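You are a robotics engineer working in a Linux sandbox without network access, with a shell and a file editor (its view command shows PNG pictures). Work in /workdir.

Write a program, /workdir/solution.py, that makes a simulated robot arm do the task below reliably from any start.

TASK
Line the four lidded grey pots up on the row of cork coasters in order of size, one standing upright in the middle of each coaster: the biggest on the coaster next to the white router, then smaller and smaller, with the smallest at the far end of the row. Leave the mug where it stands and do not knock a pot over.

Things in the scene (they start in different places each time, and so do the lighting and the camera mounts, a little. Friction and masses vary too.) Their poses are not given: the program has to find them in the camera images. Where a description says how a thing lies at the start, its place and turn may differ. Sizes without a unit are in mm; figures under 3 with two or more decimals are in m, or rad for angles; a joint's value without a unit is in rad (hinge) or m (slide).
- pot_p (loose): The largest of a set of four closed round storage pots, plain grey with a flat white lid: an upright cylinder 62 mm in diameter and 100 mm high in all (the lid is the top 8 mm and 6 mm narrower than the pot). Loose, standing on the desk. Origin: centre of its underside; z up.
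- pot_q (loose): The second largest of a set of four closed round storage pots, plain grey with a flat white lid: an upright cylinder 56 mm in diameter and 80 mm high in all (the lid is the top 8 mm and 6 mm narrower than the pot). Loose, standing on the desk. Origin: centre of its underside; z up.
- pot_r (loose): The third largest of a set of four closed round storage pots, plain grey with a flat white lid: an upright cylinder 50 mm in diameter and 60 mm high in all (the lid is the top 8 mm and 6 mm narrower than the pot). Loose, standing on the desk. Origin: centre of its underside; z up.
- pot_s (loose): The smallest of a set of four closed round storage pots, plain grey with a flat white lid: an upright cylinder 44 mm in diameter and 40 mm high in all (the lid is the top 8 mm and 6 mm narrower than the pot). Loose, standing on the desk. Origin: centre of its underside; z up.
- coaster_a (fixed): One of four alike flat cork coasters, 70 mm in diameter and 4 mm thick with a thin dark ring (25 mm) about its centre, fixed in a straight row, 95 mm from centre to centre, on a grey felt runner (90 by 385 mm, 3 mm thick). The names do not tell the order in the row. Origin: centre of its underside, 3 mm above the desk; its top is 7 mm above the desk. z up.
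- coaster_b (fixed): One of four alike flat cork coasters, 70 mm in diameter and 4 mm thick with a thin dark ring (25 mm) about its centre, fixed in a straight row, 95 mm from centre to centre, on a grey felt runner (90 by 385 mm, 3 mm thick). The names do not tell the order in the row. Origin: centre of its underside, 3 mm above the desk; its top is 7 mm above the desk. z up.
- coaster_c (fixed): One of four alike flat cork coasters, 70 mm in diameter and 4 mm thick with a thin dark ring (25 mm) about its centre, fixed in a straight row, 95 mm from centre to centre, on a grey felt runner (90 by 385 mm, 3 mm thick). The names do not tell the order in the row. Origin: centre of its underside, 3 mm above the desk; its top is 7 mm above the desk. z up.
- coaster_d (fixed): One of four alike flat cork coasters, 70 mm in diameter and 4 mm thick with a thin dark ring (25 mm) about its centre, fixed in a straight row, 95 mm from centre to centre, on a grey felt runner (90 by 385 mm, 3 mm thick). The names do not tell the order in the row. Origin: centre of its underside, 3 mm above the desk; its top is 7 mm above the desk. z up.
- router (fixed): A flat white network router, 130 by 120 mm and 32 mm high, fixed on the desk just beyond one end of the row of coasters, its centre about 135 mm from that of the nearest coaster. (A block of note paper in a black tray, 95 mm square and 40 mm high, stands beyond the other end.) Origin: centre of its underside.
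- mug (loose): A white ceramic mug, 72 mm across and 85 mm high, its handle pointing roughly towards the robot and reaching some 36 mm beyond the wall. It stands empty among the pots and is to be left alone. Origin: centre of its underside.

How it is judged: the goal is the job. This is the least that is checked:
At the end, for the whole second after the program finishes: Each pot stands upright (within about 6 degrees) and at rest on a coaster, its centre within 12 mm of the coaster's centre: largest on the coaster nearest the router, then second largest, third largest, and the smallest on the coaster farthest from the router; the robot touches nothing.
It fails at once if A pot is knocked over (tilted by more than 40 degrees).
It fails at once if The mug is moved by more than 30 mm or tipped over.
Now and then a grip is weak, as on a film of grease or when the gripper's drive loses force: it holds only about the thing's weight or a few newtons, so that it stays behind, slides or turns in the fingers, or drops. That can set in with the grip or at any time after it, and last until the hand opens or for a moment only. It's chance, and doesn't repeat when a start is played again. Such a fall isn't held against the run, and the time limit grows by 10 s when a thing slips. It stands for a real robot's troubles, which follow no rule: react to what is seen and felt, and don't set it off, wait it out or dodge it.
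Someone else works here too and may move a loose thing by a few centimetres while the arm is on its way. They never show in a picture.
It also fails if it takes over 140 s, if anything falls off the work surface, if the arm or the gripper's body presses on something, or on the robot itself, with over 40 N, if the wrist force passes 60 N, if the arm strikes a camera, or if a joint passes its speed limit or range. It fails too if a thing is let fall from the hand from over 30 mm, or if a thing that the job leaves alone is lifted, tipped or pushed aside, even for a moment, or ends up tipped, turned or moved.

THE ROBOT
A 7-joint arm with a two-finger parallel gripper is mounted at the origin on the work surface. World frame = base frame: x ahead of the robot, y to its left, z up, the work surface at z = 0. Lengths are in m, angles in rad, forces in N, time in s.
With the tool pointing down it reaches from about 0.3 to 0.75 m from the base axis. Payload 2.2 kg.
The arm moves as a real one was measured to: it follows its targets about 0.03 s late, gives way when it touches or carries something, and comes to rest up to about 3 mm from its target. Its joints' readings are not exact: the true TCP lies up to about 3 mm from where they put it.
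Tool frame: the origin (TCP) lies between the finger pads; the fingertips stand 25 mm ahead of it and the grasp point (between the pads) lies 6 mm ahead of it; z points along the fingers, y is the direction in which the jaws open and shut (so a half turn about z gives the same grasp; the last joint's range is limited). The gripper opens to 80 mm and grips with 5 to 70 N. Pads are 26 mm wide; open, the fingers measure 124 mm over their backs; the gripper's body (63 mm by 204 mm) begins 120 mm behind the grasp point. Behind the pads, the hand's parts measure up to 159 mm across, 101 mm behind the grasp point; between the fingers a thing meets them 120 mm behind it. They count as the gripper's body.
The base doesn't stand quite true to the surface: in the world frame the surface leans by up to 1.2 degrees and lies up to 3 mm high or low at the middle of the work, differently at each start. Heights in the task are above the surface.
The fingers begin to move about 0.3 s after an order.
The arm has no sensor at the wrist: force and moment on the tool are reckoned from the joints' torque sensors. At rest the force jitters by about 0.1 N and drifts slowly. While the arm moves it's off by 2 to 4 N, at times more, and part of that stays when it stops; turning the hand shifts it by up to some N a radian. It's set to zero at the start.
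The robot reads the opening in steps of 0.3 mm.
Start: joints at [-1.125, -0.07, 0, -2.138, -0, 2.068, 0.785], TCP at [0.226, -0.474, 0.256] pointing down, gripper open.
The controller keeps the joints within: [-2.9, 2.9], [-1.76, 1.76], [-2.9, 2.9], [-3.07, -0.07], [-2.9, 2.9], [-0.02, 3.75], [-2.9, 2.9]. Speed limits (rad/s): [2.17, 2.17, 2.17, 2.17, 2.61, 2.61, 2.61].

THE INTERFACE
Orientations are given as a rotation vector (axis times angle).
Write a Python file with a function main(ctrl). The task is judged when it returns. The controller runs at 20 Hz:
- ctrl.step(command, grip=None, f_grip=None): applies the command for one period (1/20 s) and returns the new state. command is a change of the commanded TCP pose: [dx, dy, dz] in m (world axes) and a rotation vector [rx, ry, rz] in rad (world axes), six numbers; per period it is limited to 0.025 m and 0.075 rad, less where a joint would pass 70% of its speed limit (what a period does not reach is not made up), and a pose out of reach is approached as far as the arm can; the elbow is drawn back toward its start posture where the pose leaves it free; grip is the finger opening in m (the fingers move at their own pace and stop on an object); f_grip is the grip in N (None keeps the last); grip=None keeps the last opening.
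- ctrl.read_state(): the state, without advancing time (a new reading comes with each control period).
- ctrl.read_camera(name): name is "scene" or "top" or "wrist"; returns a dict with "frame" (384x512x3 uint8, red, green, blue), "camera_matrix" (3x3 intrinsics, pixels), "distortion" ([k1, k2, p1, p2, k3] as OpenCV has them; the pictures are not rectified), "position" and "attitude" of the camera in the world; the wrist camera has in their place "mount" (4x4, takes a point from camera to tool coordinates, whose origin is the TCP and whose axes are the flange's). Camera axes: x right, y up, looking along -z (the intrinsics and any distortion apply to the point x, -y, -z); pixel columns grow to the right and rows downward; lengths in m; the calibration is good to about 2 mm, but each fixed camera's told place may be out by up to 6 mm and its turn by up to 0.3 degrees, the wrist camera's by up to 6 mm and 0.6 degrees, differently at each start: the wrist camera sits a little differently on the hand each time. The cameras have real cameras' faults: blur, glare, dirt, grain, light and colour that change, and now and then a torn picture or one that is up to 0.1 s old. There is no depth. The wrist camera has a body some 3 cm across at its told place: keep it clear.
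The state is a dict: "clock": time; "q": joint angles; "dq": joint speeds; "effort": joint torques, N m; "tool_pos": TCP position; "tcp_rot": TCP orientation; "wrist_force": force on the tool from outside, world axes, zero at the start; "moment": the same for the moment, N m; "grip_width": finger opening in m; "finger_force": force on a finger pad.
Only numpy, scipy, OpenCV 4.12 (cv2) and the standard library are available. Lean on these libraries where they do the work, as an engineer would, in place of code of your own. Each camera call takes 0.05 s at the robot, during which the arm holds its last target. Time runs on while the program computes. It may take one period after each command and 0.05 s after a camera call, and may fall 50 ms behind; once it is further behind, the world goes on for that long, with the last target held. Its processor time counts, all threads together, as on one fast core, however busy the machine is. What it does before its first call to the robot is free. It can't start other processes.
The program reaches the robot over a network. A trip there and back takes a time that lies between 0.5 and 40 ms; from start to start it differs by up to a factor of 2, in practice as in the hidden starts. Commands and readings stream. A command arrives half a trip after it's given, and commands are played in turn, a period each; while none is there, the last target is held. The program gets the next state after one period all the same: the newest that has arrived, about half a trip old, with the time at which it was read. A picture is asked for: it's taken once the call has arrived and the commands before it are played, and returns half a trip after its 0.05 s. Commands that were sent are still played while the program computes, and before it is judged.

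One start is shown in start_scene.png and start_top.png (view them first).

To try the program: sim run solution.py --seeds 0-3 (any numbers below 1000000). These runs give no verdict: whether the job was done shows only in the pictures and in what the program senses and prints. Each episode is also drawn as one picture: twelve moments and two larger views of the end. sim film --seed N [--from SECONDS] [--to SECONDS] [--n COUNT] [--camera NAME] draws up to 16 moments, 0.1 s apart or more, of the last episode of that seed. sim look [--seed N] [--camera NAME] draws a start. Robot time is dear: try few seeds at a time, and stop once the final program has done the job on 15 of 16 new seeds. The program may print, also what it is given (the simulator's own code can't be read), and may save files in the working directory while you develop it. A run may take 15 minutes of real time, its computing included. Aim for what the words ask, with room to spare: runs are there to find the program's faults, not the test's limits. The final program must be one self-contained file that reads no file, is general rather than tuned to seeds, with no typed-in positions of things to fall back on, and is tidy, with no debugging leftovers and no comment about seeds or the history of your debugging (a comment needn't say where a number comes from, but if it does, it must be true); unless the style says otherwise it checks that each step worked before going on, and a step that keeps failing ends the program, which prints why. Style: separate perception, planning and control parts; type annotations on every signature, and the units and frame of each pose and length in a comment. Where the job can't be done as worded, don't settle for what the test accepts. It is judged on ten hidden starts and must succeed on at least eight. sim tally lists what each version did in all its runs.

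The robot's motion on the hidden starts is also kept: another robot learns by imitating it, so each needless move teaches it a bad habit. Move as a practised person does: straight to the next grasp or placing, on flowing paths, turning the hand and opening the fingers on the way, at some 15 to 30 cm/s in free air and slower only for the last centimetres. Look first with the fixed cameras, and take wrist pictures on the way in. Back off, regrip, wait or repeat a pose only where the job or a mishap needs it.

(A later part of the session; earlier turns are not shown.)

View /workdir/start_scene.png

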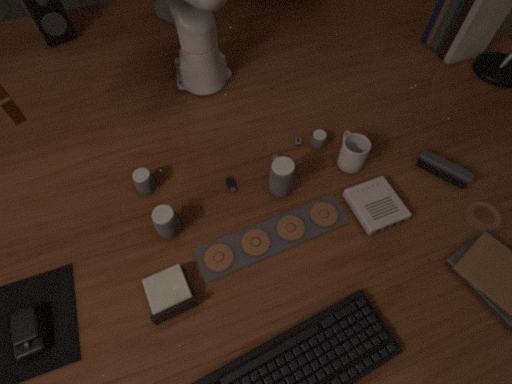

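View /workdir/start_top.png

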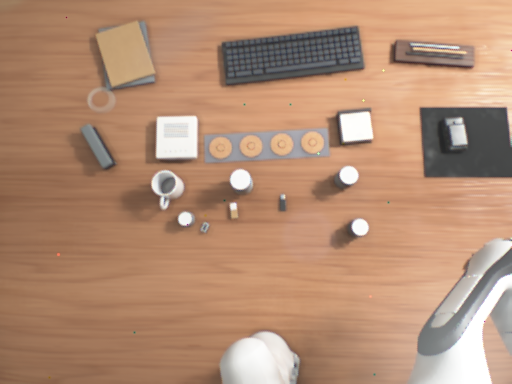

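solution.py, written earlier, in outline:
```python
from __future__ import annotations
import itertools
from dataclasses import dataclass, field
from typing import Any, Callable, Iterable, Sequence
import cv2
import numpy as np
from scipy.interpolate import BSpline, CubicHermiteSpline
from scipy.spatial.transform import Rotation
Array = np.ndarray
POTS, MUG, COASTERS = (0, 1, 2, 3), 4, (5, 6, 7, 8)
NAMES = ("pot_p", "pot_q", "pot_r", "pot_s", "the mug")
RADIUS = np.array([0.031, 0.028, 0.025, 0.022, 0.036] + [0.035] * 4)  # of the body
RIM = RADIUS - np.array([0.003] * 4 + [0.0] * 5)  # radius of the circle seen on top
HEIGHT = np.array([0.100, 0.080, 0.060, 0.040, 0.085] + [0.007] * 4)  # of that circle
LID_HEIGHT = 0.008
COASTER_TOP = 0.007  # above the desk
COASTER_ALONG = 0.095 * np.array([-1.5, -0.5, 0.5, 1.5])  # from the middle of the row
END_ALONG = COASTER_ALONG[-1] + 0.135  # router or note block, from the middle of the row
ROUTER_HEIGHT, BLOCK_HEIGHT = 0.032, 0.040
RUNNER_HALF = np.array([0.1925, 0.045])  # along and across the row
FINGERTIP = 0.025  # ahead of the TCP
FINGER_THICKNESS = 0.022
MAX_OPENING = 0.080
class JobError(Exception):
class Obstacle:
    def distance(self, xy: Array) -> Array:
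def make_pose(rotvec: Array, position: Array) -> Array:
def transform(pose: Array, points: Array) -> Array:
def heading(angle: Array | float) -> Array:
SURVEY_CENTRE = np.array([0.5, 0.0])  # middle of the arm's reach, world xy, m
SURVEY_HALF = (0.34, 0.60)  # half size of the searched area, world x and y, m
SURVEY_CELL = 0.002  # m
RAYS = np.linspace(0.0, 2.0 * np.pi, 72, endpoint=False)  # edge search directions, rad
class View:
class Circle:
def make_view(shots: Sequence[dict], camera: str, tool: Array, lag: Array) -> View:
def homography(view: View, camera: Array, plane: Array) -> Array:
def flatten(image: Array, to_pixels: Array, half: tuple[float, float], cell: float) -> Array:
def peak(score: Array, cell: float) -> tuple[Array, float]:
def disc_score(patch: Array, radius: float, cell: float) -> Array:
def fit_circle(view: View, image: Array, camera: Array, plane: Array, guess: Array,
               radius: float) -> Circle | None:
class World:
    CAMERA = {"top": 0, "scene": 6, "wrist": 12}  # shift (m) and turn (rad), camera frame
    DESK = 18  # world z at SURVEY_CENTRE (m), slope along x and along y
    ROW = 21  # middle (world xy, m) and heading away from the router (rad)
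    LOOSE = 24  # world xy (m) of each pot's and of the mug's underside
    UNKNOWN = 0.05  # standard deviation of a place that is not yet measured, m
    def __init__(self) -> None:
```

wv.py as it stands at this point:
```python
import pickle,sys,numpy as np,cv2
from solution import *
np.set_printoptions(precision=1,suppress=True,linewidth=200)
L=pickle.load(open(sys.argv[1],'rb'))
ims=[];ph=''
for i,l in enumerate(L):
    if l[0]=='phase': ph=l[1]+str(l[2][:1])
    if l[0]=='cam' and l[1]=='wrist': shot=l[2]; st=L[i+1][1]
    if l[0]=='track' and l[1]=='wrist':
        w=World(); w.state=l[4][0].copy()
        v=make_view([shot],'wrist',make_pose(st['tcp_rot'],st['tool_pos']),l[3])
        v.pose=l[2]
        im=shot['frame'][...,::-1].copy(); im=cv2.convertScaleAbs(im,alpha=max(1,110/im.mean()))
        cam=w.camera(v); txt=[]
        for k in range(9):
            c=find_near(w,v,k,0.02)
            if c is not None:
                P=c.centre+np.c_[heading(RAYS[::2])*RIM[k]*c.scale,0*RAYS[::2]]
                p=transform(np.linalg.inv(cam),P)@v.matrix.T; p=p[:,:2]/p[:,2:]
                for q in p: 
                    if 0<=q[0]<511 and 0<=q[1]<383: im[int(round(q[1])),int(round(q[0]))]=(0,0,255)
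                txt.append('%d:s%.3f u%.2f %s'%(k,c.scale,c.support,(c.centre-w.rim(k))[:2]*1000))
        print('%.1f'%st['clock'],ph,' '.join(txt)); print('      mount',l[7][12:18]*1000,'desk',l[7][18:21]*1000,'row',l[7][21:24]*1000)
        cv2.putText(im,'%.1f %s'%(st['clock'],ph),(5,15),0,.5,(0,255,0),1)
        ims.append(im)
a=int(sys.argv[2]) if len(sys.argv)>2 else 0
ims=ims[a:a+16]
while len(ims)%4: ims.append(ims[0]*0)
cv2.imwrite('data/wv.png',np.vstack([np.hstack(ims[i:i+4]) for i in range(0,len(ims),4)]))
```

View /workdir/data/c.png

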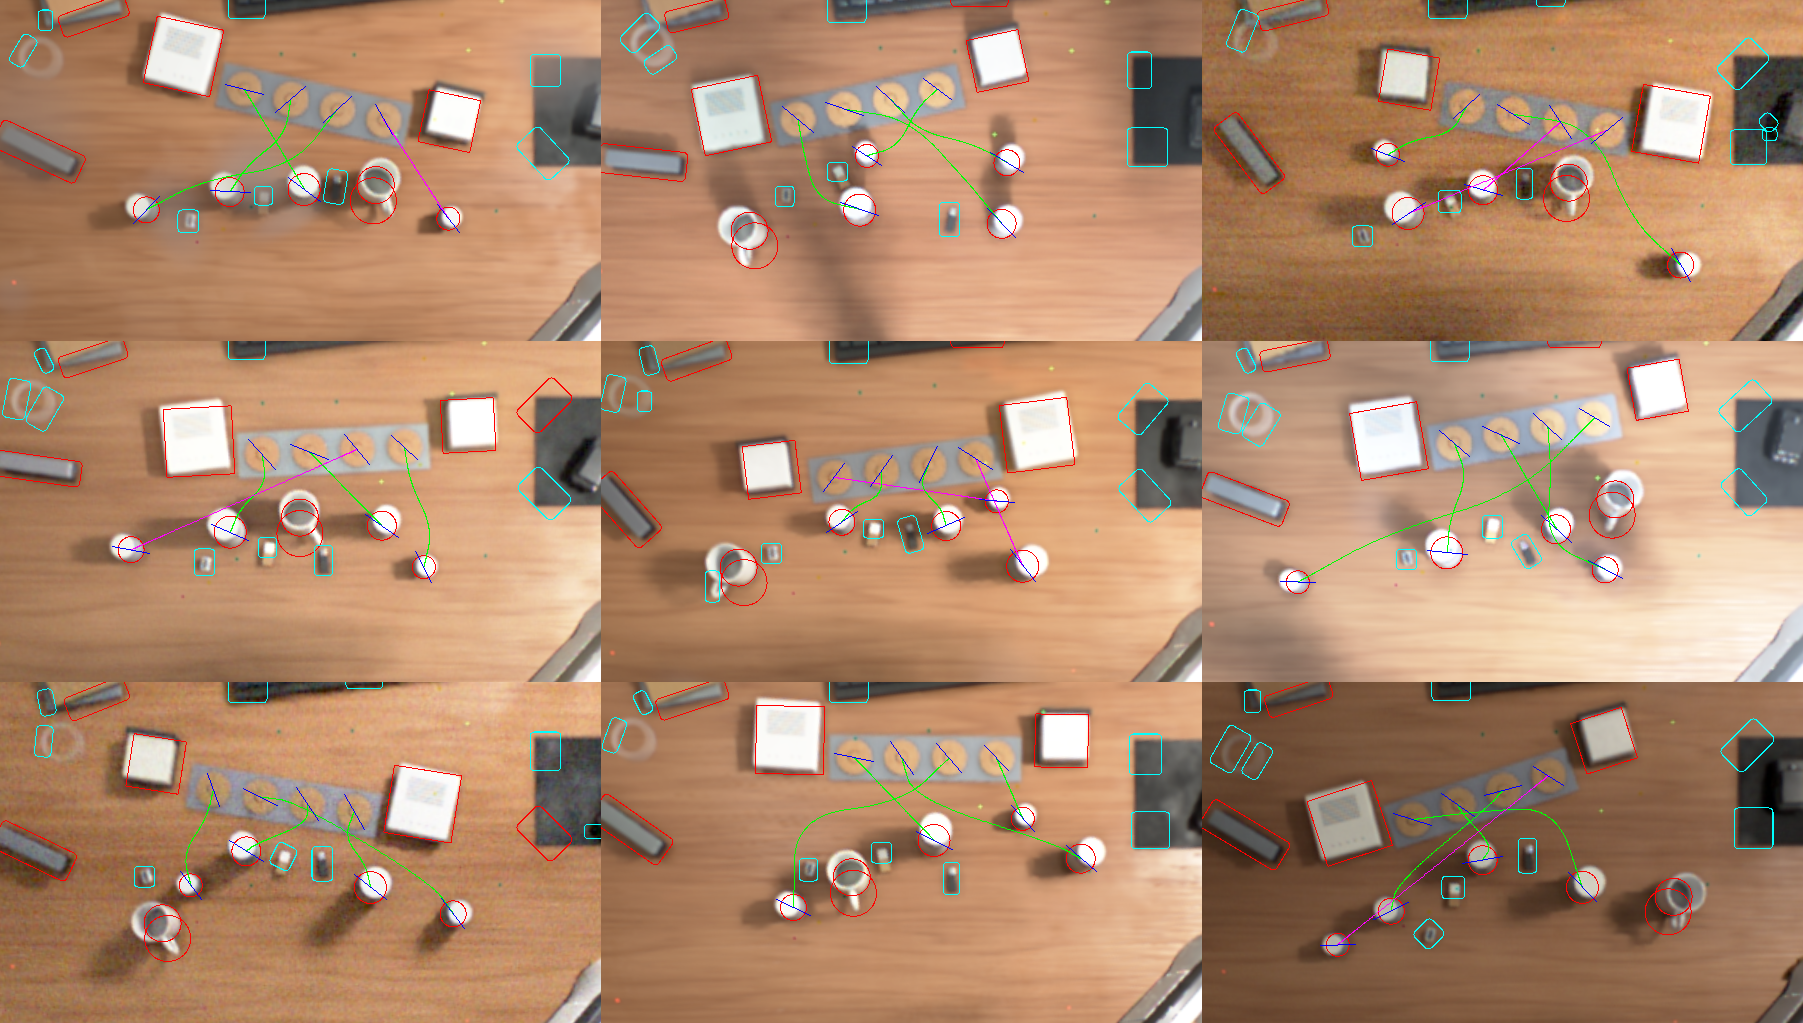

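```bash
cd /workdir; cat > zv.py <<'E'
import pickle,sys,numpy as np,cv2
from solution import *
ims=[]
for f in sys.argv[1:]:
  L=pickle.load(open(f,'rb'))
  for i,l in enumerate(L):
    if l[0]=='phase': ph=l[1]; pot=l[2][0] if l[2] else None; arg=l[2]
    if l[0]=='cam' and l[1]=='wrist': shot=l[2]; st=L[i+1][1]
    if l[0]=='track' and l[1]=='wrist' and ph in('grip','carry','release','approach'):
        w=World(); w.state=l[4][0].copy()
        tool=make_pose(st['tcp_rot'],st['tool_pos'])
        v=make_view([shot],'wrist',tool,l[3]); v.pose=l[2]; v.tool=v.pose@np.diag([1.,-1,-1,1])@np.linalg.inv(shot['mount'])
        cam=w.camera(v)
        if ph=='carry':
            pl=make_pose(np.zeros(3),transform(v.tool,arg[1])); 
            g,_=peak(thing_score(v,pot,homography(v,cam,pl),(.04,.04),.001),.001)
            c=fit_circle(v,v.white,cam,pl,g,RIM[pot])
        else: c=find_near(w,v,pot,0.02)
        im=shot['frame'][...,::-1].copy(); im=cv2.convertScaleAbs(im,alpha=max(1,110/im.mean()))
        im=cv2.resize(im[160:270,195:305],None,fx=3,fy=3,interpolation=cv2.INTER_CUBIC)
        if c is not None:
            P=c.centre+np.c_[heading(RAYS)*RIM[pot]*c.scale,0*RAYS]
            p=transform(np.linalg.inv(cam),P)@v.matrix.T; p=(p[:,:2]/p[:,2:]-[195,160])*3+1
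            for q in p: cv2.circle(im,tuple(np.round(q).astype(int)),0,(0,0,255),-1)
        cv2.putText(im,'%s %d '%(ph,pot)+('none' if c is None else 's%.3f u%.2f'%(c.scale,c.support)),(5,15),0,.5,(0,255,0),1)
        ims.append(im)
ims=ims[:24]
while len(ims)%6: ims.append(ims[0]*0)
cv2.imwrite('data/wv.png',np.vstack([np.hstack(ims[i:i+6]) for i in range(0,len(ims),6)]))
E
python3 zv.py data/r_29188.pkl
```

View /workdir/data/wv.png

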